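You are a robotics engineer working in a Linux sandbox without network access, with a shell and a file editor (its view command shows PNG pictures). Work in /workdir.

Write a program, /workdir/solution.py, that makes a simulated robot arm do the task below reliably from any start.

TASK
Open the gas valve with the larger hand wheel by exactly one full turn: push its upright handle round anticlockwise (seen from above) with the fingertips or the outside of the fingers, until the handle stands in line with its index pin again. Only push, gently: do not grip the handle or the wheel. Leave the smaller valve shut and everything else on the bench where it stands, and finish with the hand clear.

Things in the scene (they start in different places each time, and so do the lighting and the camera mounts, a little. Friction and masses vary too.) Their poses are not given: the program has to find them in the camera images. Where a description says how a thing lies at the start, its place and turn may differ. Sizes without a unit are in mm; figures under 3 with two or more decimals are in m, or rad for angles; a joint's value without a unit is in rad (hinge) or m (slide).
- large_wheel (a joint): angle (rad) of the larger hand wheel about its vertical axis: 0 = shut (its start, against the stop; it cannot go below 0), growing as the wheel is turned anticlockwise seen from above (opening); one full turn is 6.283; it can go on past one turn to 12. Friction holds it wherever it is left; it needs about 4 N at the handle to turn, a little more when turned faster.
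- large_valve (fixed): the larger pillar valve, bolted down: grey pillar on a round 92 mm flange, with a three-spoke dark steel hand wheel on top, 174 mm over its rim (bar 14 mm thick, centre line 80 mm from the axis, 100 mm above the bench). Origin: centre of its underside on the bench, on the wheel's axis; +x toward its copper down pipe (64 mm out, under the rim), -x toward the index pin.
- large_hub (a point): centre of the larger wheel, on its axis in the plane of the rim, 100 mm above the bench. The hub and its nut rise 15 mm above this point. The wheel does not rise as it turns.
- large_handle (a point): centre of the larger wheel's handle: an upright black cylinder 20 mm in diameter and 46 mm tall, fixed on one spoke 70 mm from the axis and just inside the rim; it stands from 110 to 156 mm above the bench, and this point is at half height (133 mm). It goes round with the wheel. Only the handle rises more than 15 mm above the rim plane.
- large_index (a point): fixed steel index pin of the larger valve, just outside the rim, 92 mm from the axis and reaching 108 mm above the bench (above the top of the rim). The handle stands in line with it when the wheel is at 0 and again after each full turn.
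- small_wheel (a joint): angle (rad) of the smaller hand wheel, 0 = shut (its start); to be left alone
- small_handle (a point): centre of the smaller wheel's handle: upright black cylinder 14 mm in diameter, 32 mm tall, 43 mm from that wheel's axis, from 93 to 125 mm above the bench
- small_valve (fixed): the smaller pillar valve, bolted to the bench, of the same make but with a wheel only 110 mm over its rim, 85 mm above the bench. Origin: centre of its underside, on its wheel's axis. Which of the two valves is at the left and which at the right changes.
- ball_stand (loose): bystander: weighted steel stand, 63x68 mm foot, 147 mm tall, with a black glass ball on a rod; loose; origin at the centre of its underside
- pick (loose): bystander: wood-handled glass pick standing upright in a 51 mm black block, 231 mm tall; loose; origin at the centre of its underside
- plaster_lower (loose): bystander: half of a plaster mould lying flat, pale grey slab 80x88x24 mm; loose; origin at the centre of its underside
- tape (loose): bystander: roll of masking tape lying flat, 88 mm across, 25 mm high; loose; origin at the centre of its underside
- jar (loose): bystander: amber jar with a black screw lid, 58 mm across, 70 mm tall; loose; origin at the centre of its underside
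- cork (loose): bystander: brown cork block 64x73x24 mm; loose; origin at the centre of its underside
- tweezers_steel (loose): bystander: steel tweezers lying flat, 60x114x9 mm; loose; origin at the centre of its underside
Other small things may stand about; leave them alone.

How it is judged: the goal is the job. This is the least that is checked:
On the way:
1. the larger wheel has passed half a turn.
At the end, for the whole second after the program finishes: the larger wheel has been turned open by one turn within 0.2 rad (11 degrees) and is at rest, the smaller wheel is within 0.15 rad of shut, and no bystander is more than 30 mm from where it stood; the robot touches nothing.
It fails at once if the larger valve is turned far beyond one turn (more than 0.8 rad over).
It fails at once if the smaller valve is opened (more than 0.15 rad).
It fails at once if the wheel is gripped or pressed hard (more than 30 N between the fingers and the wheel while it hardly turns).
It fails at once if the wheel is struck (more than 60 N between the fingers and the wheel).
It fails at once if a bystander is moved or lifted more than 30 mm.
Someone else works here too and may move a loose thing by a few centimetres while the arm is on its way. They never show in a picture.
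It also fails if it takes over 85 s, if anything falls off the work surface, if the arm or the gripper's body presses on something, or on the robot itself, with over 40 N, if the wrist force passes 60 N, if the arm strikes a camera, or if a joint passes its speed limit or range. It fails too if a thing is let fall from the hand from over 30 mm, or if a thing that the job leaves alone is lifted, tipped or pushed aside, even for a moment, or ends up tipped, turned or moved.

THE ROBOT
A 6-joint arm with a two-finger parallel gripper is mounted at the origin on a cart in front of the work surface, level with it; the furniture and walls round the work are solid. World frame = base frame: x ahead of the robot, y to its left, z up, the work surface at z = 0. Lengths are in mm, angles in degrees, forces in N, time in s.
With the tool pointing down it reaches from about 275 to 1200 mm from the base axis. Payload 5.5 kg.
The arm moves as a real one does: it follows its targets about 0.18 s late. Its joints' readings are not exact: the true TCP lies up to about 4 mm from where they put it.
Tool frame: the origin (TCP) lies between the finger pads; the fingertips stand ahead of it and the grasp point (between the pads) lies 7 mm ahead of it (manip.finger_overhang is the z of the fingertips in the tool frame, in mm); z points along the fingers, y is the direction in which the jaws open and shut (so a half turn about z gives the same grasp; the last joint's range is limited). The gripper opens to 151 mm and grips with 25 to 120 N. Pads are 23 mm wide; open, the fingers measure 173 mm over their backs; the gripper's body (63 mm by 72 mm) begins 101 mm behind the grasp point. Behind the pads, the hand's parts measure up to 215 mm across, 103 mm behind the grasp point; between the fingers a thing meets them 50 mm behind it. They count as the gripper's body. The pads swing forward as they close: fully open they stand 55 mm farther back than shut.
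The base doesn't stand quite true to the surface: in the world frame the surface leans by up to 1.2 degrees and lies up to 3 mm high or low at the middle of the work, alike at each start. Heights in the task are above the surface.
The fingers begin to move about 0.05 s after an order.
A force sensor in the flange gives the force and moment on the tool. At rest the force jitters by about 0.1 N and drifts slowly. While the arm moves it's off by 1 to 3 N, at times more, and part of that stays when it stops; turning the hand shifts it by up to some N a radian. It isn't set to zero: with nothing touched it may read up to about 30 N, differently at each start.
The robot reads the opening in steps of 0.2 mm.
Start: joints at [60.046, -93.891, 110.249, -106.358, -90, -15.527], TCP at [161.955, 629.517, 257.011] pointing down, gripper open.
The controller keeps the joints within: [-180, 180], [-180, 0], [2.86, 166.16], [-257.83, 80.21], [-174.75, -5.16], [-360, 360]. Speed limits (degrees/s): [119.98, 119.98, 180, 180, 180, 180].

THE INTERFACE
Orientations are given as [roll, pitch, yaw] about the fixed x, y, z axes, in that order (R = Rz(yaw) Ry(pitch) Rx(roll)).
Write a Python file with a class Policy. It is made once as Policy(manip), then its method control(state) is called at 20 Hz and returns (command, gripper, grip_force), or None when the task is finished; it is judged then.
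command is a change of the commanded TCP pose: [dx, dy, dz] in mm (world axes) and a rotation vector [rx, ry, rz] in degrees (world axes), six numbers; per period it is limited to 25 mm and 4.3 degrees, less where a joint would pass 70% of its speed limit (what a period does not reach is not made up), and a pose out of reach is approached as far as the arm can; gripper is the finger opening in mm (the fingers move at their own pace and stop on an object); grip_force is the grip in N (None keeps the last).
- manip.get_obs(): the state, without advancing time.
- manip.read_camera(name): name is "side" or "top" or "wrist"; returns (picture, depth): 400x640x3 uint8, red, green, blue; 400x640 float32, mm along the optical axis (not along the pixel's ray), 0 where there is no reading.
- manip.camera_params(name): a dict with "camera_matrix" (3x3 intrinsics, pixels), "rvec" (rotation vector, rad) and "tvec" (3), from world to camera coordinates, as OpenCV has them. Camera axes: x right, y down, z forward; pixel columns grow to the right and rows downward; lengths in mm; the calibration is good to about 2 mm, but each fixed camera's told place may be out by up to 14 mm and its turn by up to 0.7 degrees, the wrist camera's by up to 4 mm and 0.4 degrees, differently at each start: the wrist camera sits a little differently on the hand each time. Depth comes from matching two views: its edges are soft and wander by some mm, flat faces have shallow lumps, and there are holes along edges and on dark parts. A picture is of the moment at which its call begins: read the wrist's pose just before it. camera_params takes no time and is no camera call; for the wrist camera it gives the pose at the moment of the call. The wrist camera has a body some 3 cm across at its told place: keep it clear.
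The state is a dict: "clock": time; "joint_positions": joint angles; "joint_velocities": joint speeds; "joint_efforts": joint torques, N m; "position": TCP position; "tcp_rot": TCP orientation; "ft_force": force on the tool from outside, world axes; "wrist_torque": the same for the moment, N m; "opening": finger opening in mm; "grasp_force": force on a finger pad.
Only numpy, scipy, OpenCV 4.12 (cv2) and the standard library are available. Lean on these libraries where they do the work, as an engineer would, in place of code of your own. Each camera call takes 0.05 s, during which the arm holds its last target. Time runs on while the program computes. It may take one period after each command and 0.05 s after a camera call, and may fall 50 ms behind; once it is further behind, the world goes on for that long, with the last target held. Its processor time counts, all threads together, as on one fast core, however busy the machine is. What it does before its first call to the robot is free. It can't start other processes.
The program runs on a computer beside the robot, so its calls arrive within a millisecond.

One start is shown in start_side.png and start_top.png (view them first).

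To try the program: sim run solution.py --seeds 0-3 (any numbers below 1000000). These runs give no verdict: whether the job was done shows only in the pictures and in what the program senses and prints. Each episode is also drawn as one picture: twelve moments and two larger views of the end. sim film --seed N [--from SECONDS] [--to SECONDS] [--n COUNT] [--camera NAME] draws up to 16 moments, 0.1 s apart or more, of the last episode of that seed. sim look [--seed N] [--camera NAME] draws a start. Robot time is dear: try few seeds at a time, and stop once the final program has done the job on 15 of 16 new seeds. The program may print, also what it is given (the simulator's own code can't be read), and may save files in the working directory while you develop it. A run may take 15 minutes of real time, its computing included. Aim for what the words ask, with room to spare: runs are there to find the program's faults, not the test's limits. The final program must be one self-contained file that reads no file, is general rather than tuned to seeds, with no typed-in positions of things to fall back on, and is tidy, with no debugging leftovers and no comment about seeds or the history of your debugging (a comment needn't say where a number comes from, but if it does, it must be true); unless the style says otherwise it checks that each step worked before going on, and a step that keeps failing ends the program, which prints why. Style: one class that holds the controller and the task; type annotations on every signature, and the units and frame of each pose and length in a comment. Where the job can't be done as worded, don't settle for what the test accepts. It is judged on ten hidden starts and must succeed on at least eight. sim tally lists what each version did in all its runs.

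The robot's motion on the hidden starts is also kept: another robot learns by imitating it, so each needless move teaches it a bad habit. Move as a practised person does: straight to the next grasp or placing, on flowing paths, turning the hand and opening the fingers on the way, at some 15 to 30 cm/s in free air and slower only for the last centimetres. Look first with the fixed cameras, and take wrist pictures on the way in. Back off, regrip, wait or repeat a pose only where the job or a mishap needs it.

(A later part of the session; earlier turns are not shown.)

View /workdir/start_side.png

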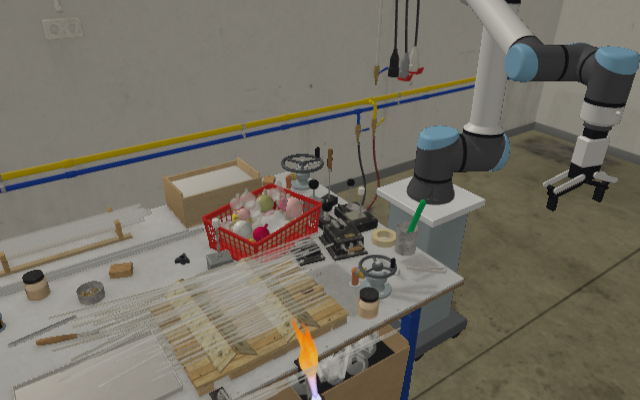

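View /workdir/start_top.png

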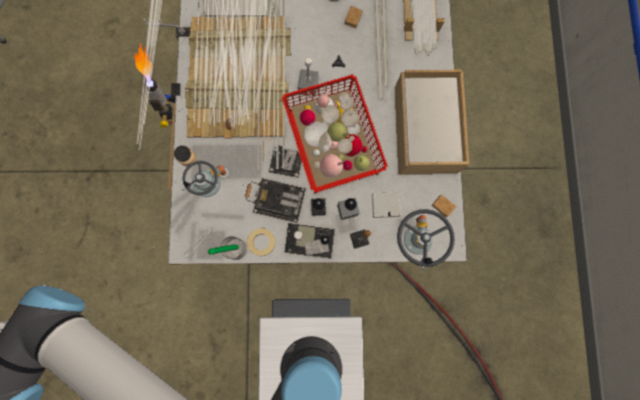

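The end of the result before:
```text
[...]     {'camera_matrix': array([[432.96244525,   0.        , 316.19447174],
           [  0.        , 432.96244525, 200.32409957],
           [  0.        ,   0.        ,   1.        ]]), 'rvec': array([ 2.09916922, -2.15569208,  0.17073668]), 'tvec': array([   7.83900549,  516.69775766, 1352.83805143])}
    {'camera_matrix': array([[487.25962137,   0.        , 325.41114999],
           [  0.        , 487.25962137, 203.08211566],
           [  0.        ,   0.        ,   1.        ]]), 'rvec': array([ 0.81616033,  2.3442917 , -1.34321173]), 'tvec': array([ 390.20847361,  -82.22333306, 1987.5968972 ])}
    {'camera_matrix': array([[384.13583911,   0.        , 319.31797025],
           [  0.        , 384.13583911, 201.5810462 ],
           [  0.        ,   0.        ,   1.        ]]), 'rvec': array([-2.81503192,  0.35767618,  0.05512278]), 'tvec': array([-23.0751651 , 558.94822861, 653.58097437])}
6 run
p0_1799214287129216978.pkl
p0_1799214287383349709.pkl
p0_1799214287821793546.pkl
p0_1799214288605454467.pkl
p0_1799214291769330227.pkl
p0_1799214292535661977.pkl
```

```bash
cd /workdir; cat > u.py <<'E'
import numpy as np,cv2,pickle,glob
from scipy.spatial.transform import Rotation as Ro
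def cloud(p,dep):
    K=p['camera_matrix'];R=cv2.Rodrigues(p['rvec'])[0]
    v,u=np.indices(dep.shape)
    P=np.stack([(u-K[0,2])/K[0,0]*dep,(v-K[1,2])/K[1,1]*dep,dep],-1)
    return (P-p['tvec'])@R
def col(z,a,b,ok):
    c=cv2.applyColorMap(np.clip((z-a)/(b-a)*255,0,255).astype(np.uint8),cv2.COLORMAP_TURBO);c[~ok]=0;return c
E
python -c "
from u import *
rows=[]
for f in sorted(glob.glob('d/p0*'))[:4]:
    d=pickle.load(open(f,'rb'));p,im,dep=d['top'];P=cloud(p,dep)
    s=np.s_[130:280,150:490]
    rows.append(cv2.resize(np.hstack([im[s][...,::-1],col(P[...,2],-20,200,dep>0)[s]]),None,fx=2.6,fy=2.6,interpolation=cv2.INTER_NEAREST))
cv2.imwrite('m.png',np.vstack(rows))
for c in ('top','side','wrist'):
    p=d[c][0];R=cv2.Rodrigues(p['rvec'])[0];C=-R.T@p['tvec'];print(c,C)
T=Ro.from_euler('xyz',d['st']['tcp_rot'],degrees=True).as_matrix()
print(T.T@(C-d['st']['position']),T.T@R.T)
"
```

View /workdir/m.png

```text
top [ 310.21495823   -5.4608501  1405.06193969]
side [1359.02119852 1149.0224585   928.37235935]
wrist [204.84989025 700.84417199 454.9476524 ]
[  79.7666504    23.77180511 -197.93799564] [[-9.69608778e-04 -9.53590505e-01 -3.01104979e-01]
 [ 9.99999530e-01 -9.24377400e-04 -2.92691308e-04]
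 [ 7.73014040e-07 -3.01105121e-01  9.53590953e-01]]
```

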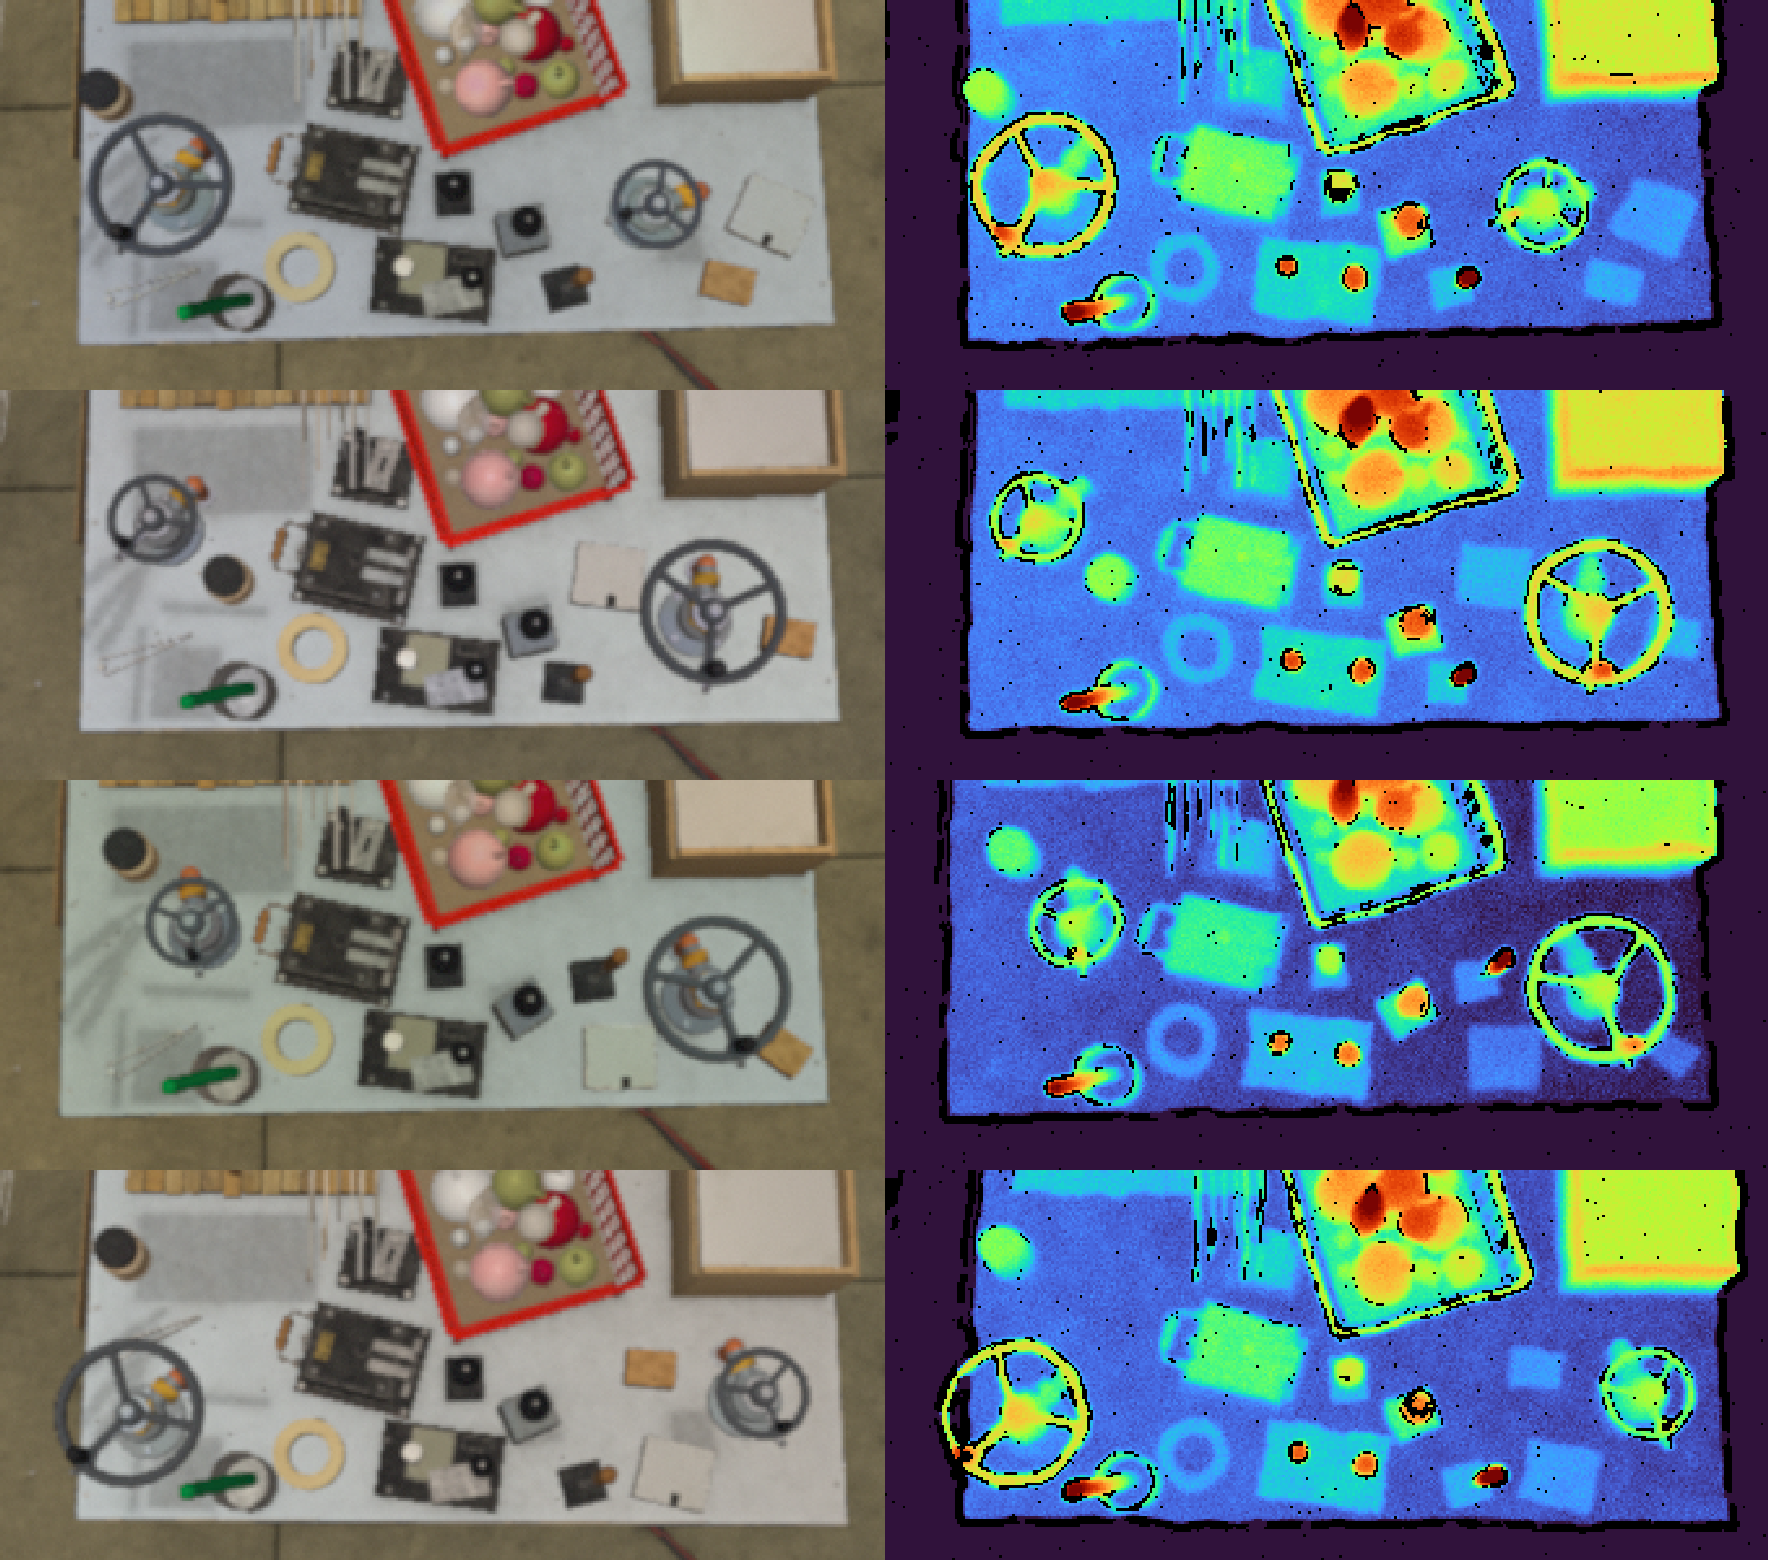

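```bash
cd /workdir; cat > det.py <<'E'
from u import *
def top(p,dep):
    P=cloud(p,dep)[dep>0]
    P=P[(P[:,0]>200)&(P[:,0]<900)&(abs(P[:,1])<650)&(P[:,2]>-50)]
    S=P[P[:,2]<40][::5]; A=np.c_[S[:,:2],np.ones(len(S))]
    c=np.array([0,0,np.percentile(S[:,2],30)])
    for t in (15,10,6,4,4):
        k=abs(S[:,2]-A@c)<t; c=np.linalg.lstsq(A[k],S[k,2],rcond=None)[0]
    P[:,2]-=P[:,:2]@c[:2]+c[2]
    g=np.zeros((175,325),np.float32)
    Q=P[abs(P[:,2]-102)<16]; g[((Q[:,0]-200)//4).astype(int),((Q[:,1]+650)//4).astype(int)]=1
    r=4*np.hypot(*np.mgrid[-28:29,-28:29])
    a=abs(r-80)<6;b=(abs(r-56)<8)|(abs(r-102)<8)
    s=cv2.filter2D(g,-1,(a/a.sum()-b/b.sum()).astype(np.float32))
    i,j=np.unravel_index(s.argmax(),s.shape); C=np.array([202+4*i,-648+4*j.item()])
    s2=s.copy();s2[max(i-10,0):i+10,max(j-10,0):j+10]=0
    d=P[:,:2]-C;rr=np.hypot(*d.T);H=d[(abs(rr-70)<14)&(P[:,2]>122)&(P[:,2]<170)]
    o=(P[:,2]>135)&(rr>92)
    return C,s.max(),s2.max(),len(H),np.degrees(np.arctan2(*H.mean(0)[::-1]))%360,c,P[o][rr[o].argmin()],rr[o].min()
if __name__=='__main__':
  np.set_printoptions(precision=3,suppress=True)
  for f in sorted(glob.glob('d/p0*')):
    d=pickle.load(open(f,'rb'));p,im,dep=d['top'];print(*top(p,dep))
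E
python det.py
python - <<'E'
src=open('u.py').read()+open('det.py').read().split("if __name__")[0].replace("from u import *","")+'''
import time
class Policy:
    def __init__(s,m): s.m=m; s.g=s.run()
    def control(s,st): s.st=st; return next(s.g,None)
    def go(s,p,yaw,T):
        p0=s.p.copy();y0=s.y;n=int(T*20)
        for i in range(1,n+1):
            u=i/n;u=u*u*(3-2*u);q=p0+(p-p0)*u;y=y0+(yaw-y0)*u
            c=[*(q-s.p),0,0,y-s.y];s.p=q;s.y=y
            yield c,0,25
        for i in range(8): yield [0]*6,0,25
    def snap(s):
        d={'st':s.m.get_obs()}
        for c in ('wrist','side','top'): d[c]=(s.m.camera_params(c),)+tuple(s.m.read_camera(c))
        s.log.append(d);print(d['st']['position'],d['st']['opening'],s.m.finger_overhang,d['st']['joint_positions'])
    def run(s):
        s.log=[];s.p=s.st['position'].copy();s.y=s.st['tcp_rot'][2]
        C,_,_,_,a,*_=top(s.m.camera_params('top'),s.m.read_camera('top')[1])
        yield from s.go(np.array([250,620,330.]),40,1.5); s.snap()
        a=np.radians(a-25);h=C+70*np.array([np.cos(a),np.sin(a)])
        yield from s.go(np.r_[h,320],0,3.5); s.snap()
        yield from s.go(np.r_[h,220],0,1); s.snap()
        yield from s.go(np.r_[h,220],75,1.5); s.snap()
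        pickle.dump(s.log,open('/workdir/d/p1.pkl','wb'))
'''
open('probe1.py','w').write(src)
E
sim run probe1.py --seeds 3
```

```text
[518 324] 0.6087567 0.21517348 35 150.74522595998386 [0.002 0.017 9.131] [371.694 277.478 140.531] 153.52411638261825
[ 450 -340] 0.69683516 0.20232031 43 171.05093388986396 [-0.002  0.005 11.899] [ 607.425 -339.48   135.173] 157.42551271221828
[ 446 -328] 0.7149558 0.2251861 50 195.0836096840419 [-0.003  0.022 -3.67 ] [ 463.86  -208.823  137.888] 120.50824406772779
[454 364] 0.58794785 0.21378042 24 139.8021566556721 [-0.003  0.013  5.504] [364.146 279.87  173.884] 123.09208737298852
[ 474 -344] 0.71128815 0.20716338 43 115.26759465434483 [-0.002  0.016 -7.443] [ 593.016 -353.859  136.202] 119.42390738849224
[ 478 -348] 0.6844064 0.2030495 30 127.09707077301503 [-0.001  0.014 -6.309] [ 605.224 -411.36   135.681] 142.12841200566075
seed 3: ran (11.05 s)
  peaks (forces smoothed over 0.04 s; joint_speed as a share of its limit): {'wrist_N': 0.78, 'joint_speed': 0.59}
  printed:
    [249.97373828 620.00803671 329.97604423] 0.0 25.0 [ 52.95508451 -93.62124972 102.49087256 -98.87081961 -90.00026095
      12.93871011]
    [ 391.91689471 -300.83851885  319.98942422] 0.0 25.0 [ -58.1305903  -111.61499754  117.25730279  -95.64084476  -90.00020638
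      -58.13280727]
    [ 391.92264566 -300.8939479   220.06748607] -0.0 25.0 [ -58.13375925 -109.48231722  126.18055029 -106.69494713  -90.00002347
      -58.1335854 ]
    [ 391.93423919 -300.90815425  220.00053485] -0.0 25.0 [ -58.13372023 -109.48035377  126.18710259 -106.70696258  -89.99971294
     -133.09698062]
seed 3 drawn, picture: /workdir/pics/film_7_3.png
1 run
```

```bash
cd /workdir; python -c "
from u import *
L=pickle.load(open('d/p1.pkl','rb'));rows=[]
for d in L:
    p,im,dep=d['wrist'];P=cloud(p,dep)
    rows.append(np.hstack([im[...,::-1],col(P[...,2],-20,300,dep>0),d['side'][1][...,::-1]]))
cv2.imwrite('m.png',np.vstack(rows))
"
```

View /workdir/m.png

View /workdir/pics/film_7_3.png

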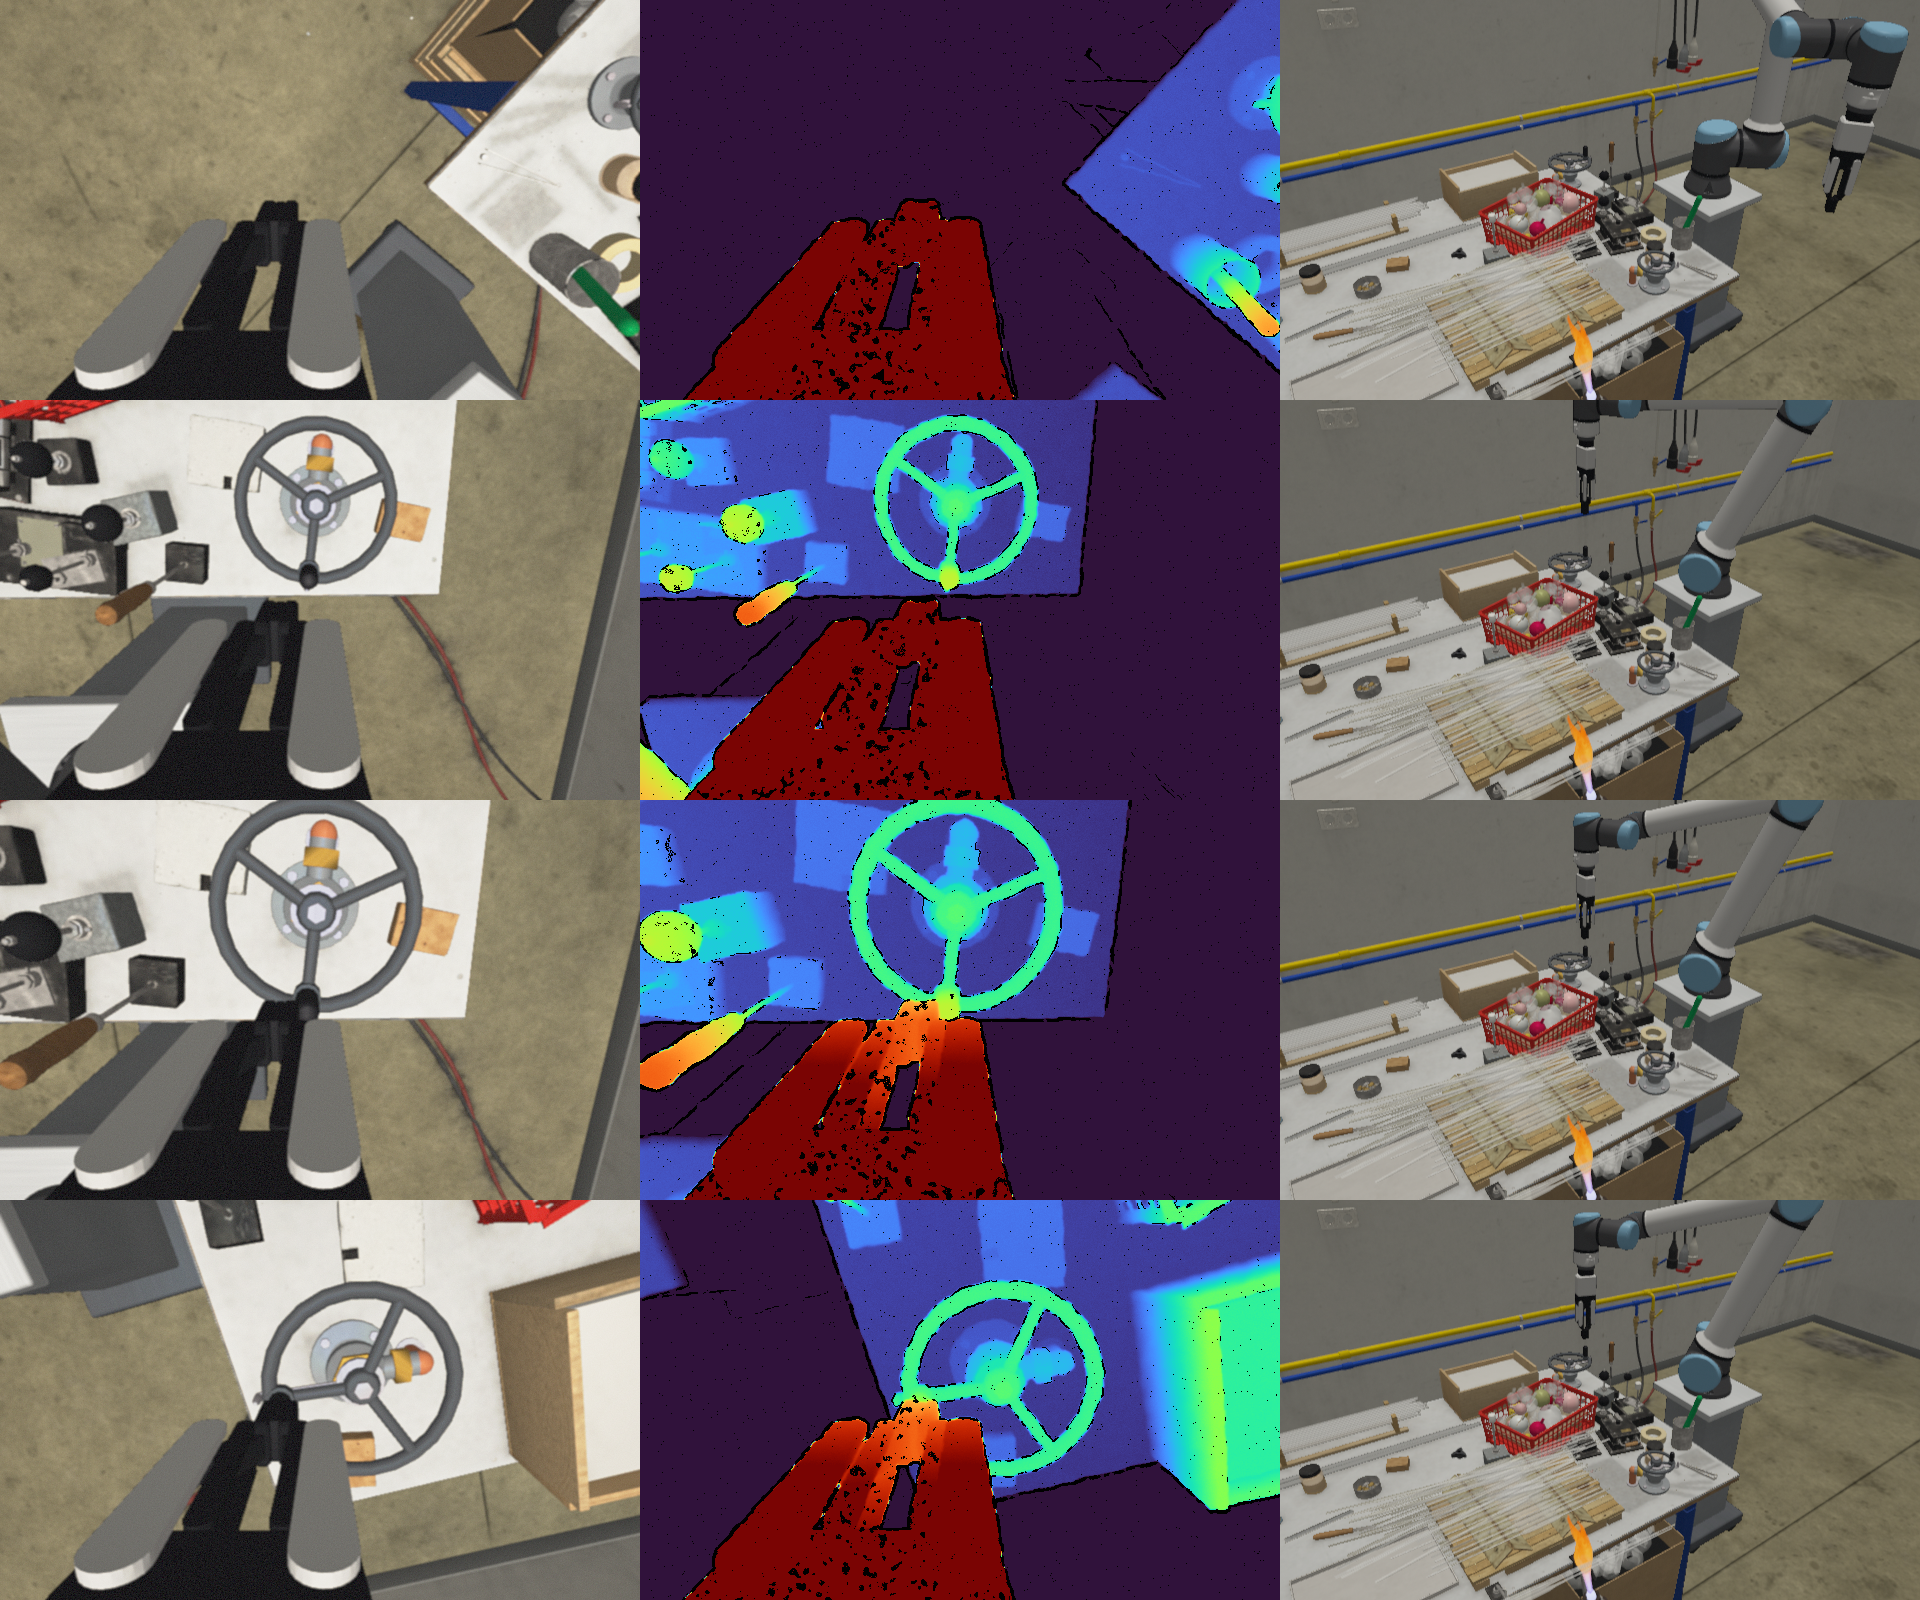

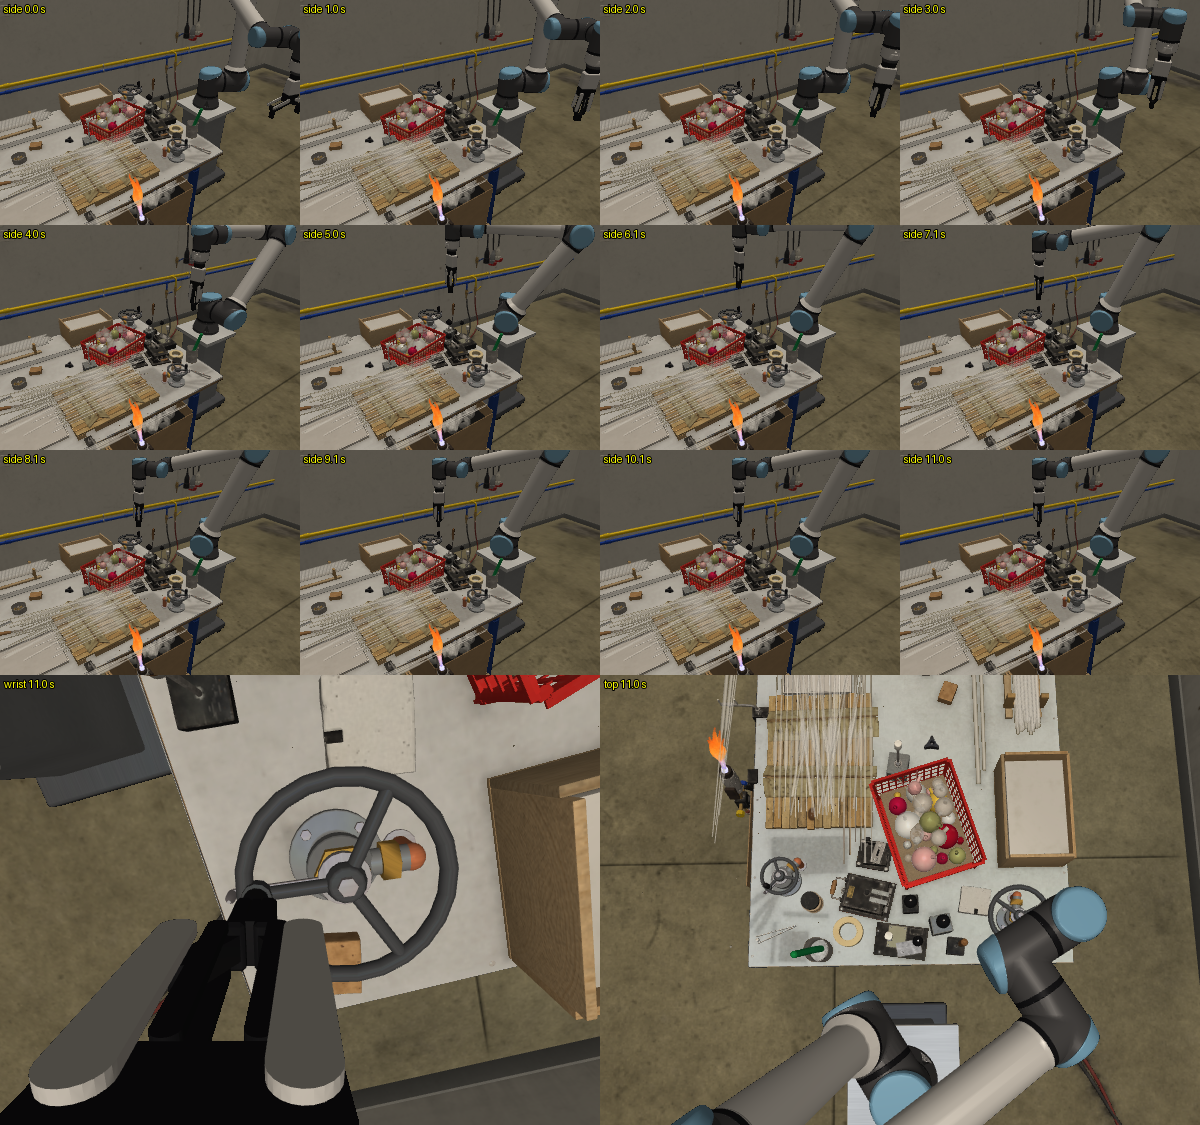

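```bash
cd /workdir; python -c "
from u import *
np.set_printoptions(precision=1,suppress=True)
L=pickle.load(open('d/p1.pkl','rb'))
def tool(d,c):
    p,im,dep=d[c];P=cloud(p,dep)[dep>0]
    T=Ro.from_euler('xyz',d['st']['tcp_rot'],degrees=True).as_matrix()
    return (P-d['st']['position'])@T
Q=tool(L[0],'wrist');Q=Q[(Q[:,2]<60)&(abs(Q[:,0])<80)&(abs(Q[:,1])<90)]
for z in range(30,-130,-6):
    k=abs(Q[:,2]-z)<3
    if k.sum()>5:print(z,k.sum(),np.percentile(Q[k,1],[1,99]),np.percentile(Q[k,0],[5,50,97]))
im=np.zeros((800,1400,3),np.uint8)
for q in Q:
    im[int(600+4*q[2]),int(350+4*q[1])]=255;im[int(600+4*q[2]),int(1000+4*q[0])]=255
a=cv2.resize(L[0]['side'][1][100:220,500:610,::-1],(700,760),interpolation=cv2.INTER_CUBIC)
b=cv2.resize((np.clip(L[0]['wrist'][1][180:275,235:322,::-1]*2.5,0,255)).astype(np.uint8),(700,760),interpolation=cv2.INTER_CUBIC)
cv2.imwrite('m.png',np.vstack([im,np.hstack([a,b])]))
for d in L[1:]:
    p,im,dep=d['wrist'];P=cloud(p,dep)[dep>0];r=np.hypot(P[:,0]-450,P[:,1]+340)
    print(np.histogram(P[(r<95),2],np.arange(70,180,5))[0])
"
```

View /workdir/m.png

```text
30 8 [-5.9 44.1] [-52.1  -3.2   8. ]
24 23 [-22.2  13.8] [-26.    8.5   9.8]
18 49 [-43.1  10.5] [-1.7 10.6 11.6]
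12 116 [-58.   10.8] [-25.   10.9  12. ]
6 120 [-36.2  11.7] [-24.2  10.8  12.1]
0 137 [-46.8  26.5] [ 4.9 11.2 12.5]
-6 153 [-36.3  13.6] [-3.1 11.6 12.7]
-12 442 [-20.   10.1] [-10.9   4.4  12.5]
-18 780 [-18.1  15.2] [-9.3  6.  12.8]
-24 446 [-17.7  19.8] [-9.3  4.7 13.9]
-30 443 [-22.9  27.5] [-9.8  5.4 16.4]
-36 417 [-35.1  28.9] [-10.2  10.2  20.3]
-42 598 [-34.5  31.4] [-10.4  13.4  21.2]
-48 782 [-31.9  31.6] [-10.   16.   21.2]
-54 952 [-30.6  31.7] [-10.   13.8  21. ]
-60 937 [-33.7  32.6] [-9.9 18.2 21. ]
-66 1091 [-33.4  32.2] [-9.9 18.2 21.1]
-72 1094 [-32.2  32. ] [-9.5 20.2 21.2]
-78 1136 [-31.7  32.5] [10.6 20.5 21.2]
-84 1291 [-30.9  32.5] [11.6 20.5 21.3]
-90 1537 [-34.   32.3] [12.5 20.5 21.4]
-96 1701 [-31.3  32.8] [12.7 20.5 21.3]
-102 1952 [-33.3  32.3] [12.4 20.5 21.4]
-108 1833 [-32.   33.1] [13.9 20.8 21.6]
-114 3367 [-31.2  32.6] [16.3 20.2 21.5]
-120 4294 [-31.1  32.5] [16.4 20.1 21.5]
-126 5598 [-31.6  32.9] [16.2 18.3 21.5]
Traceback (most recent call last):
  File "<string>", line 15, in <module>
    im[int(600+4*q[2]),int(350+4*q[1])]=255;im[int(600+4*q[2]),int(1000+4*q[0])]=255
    ~~^^^^^^^^^^^^^^^^^^^^^^^^^^^^^^^^^
IndexError: index 807 is out of bounds for axis 0 with size 800
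```

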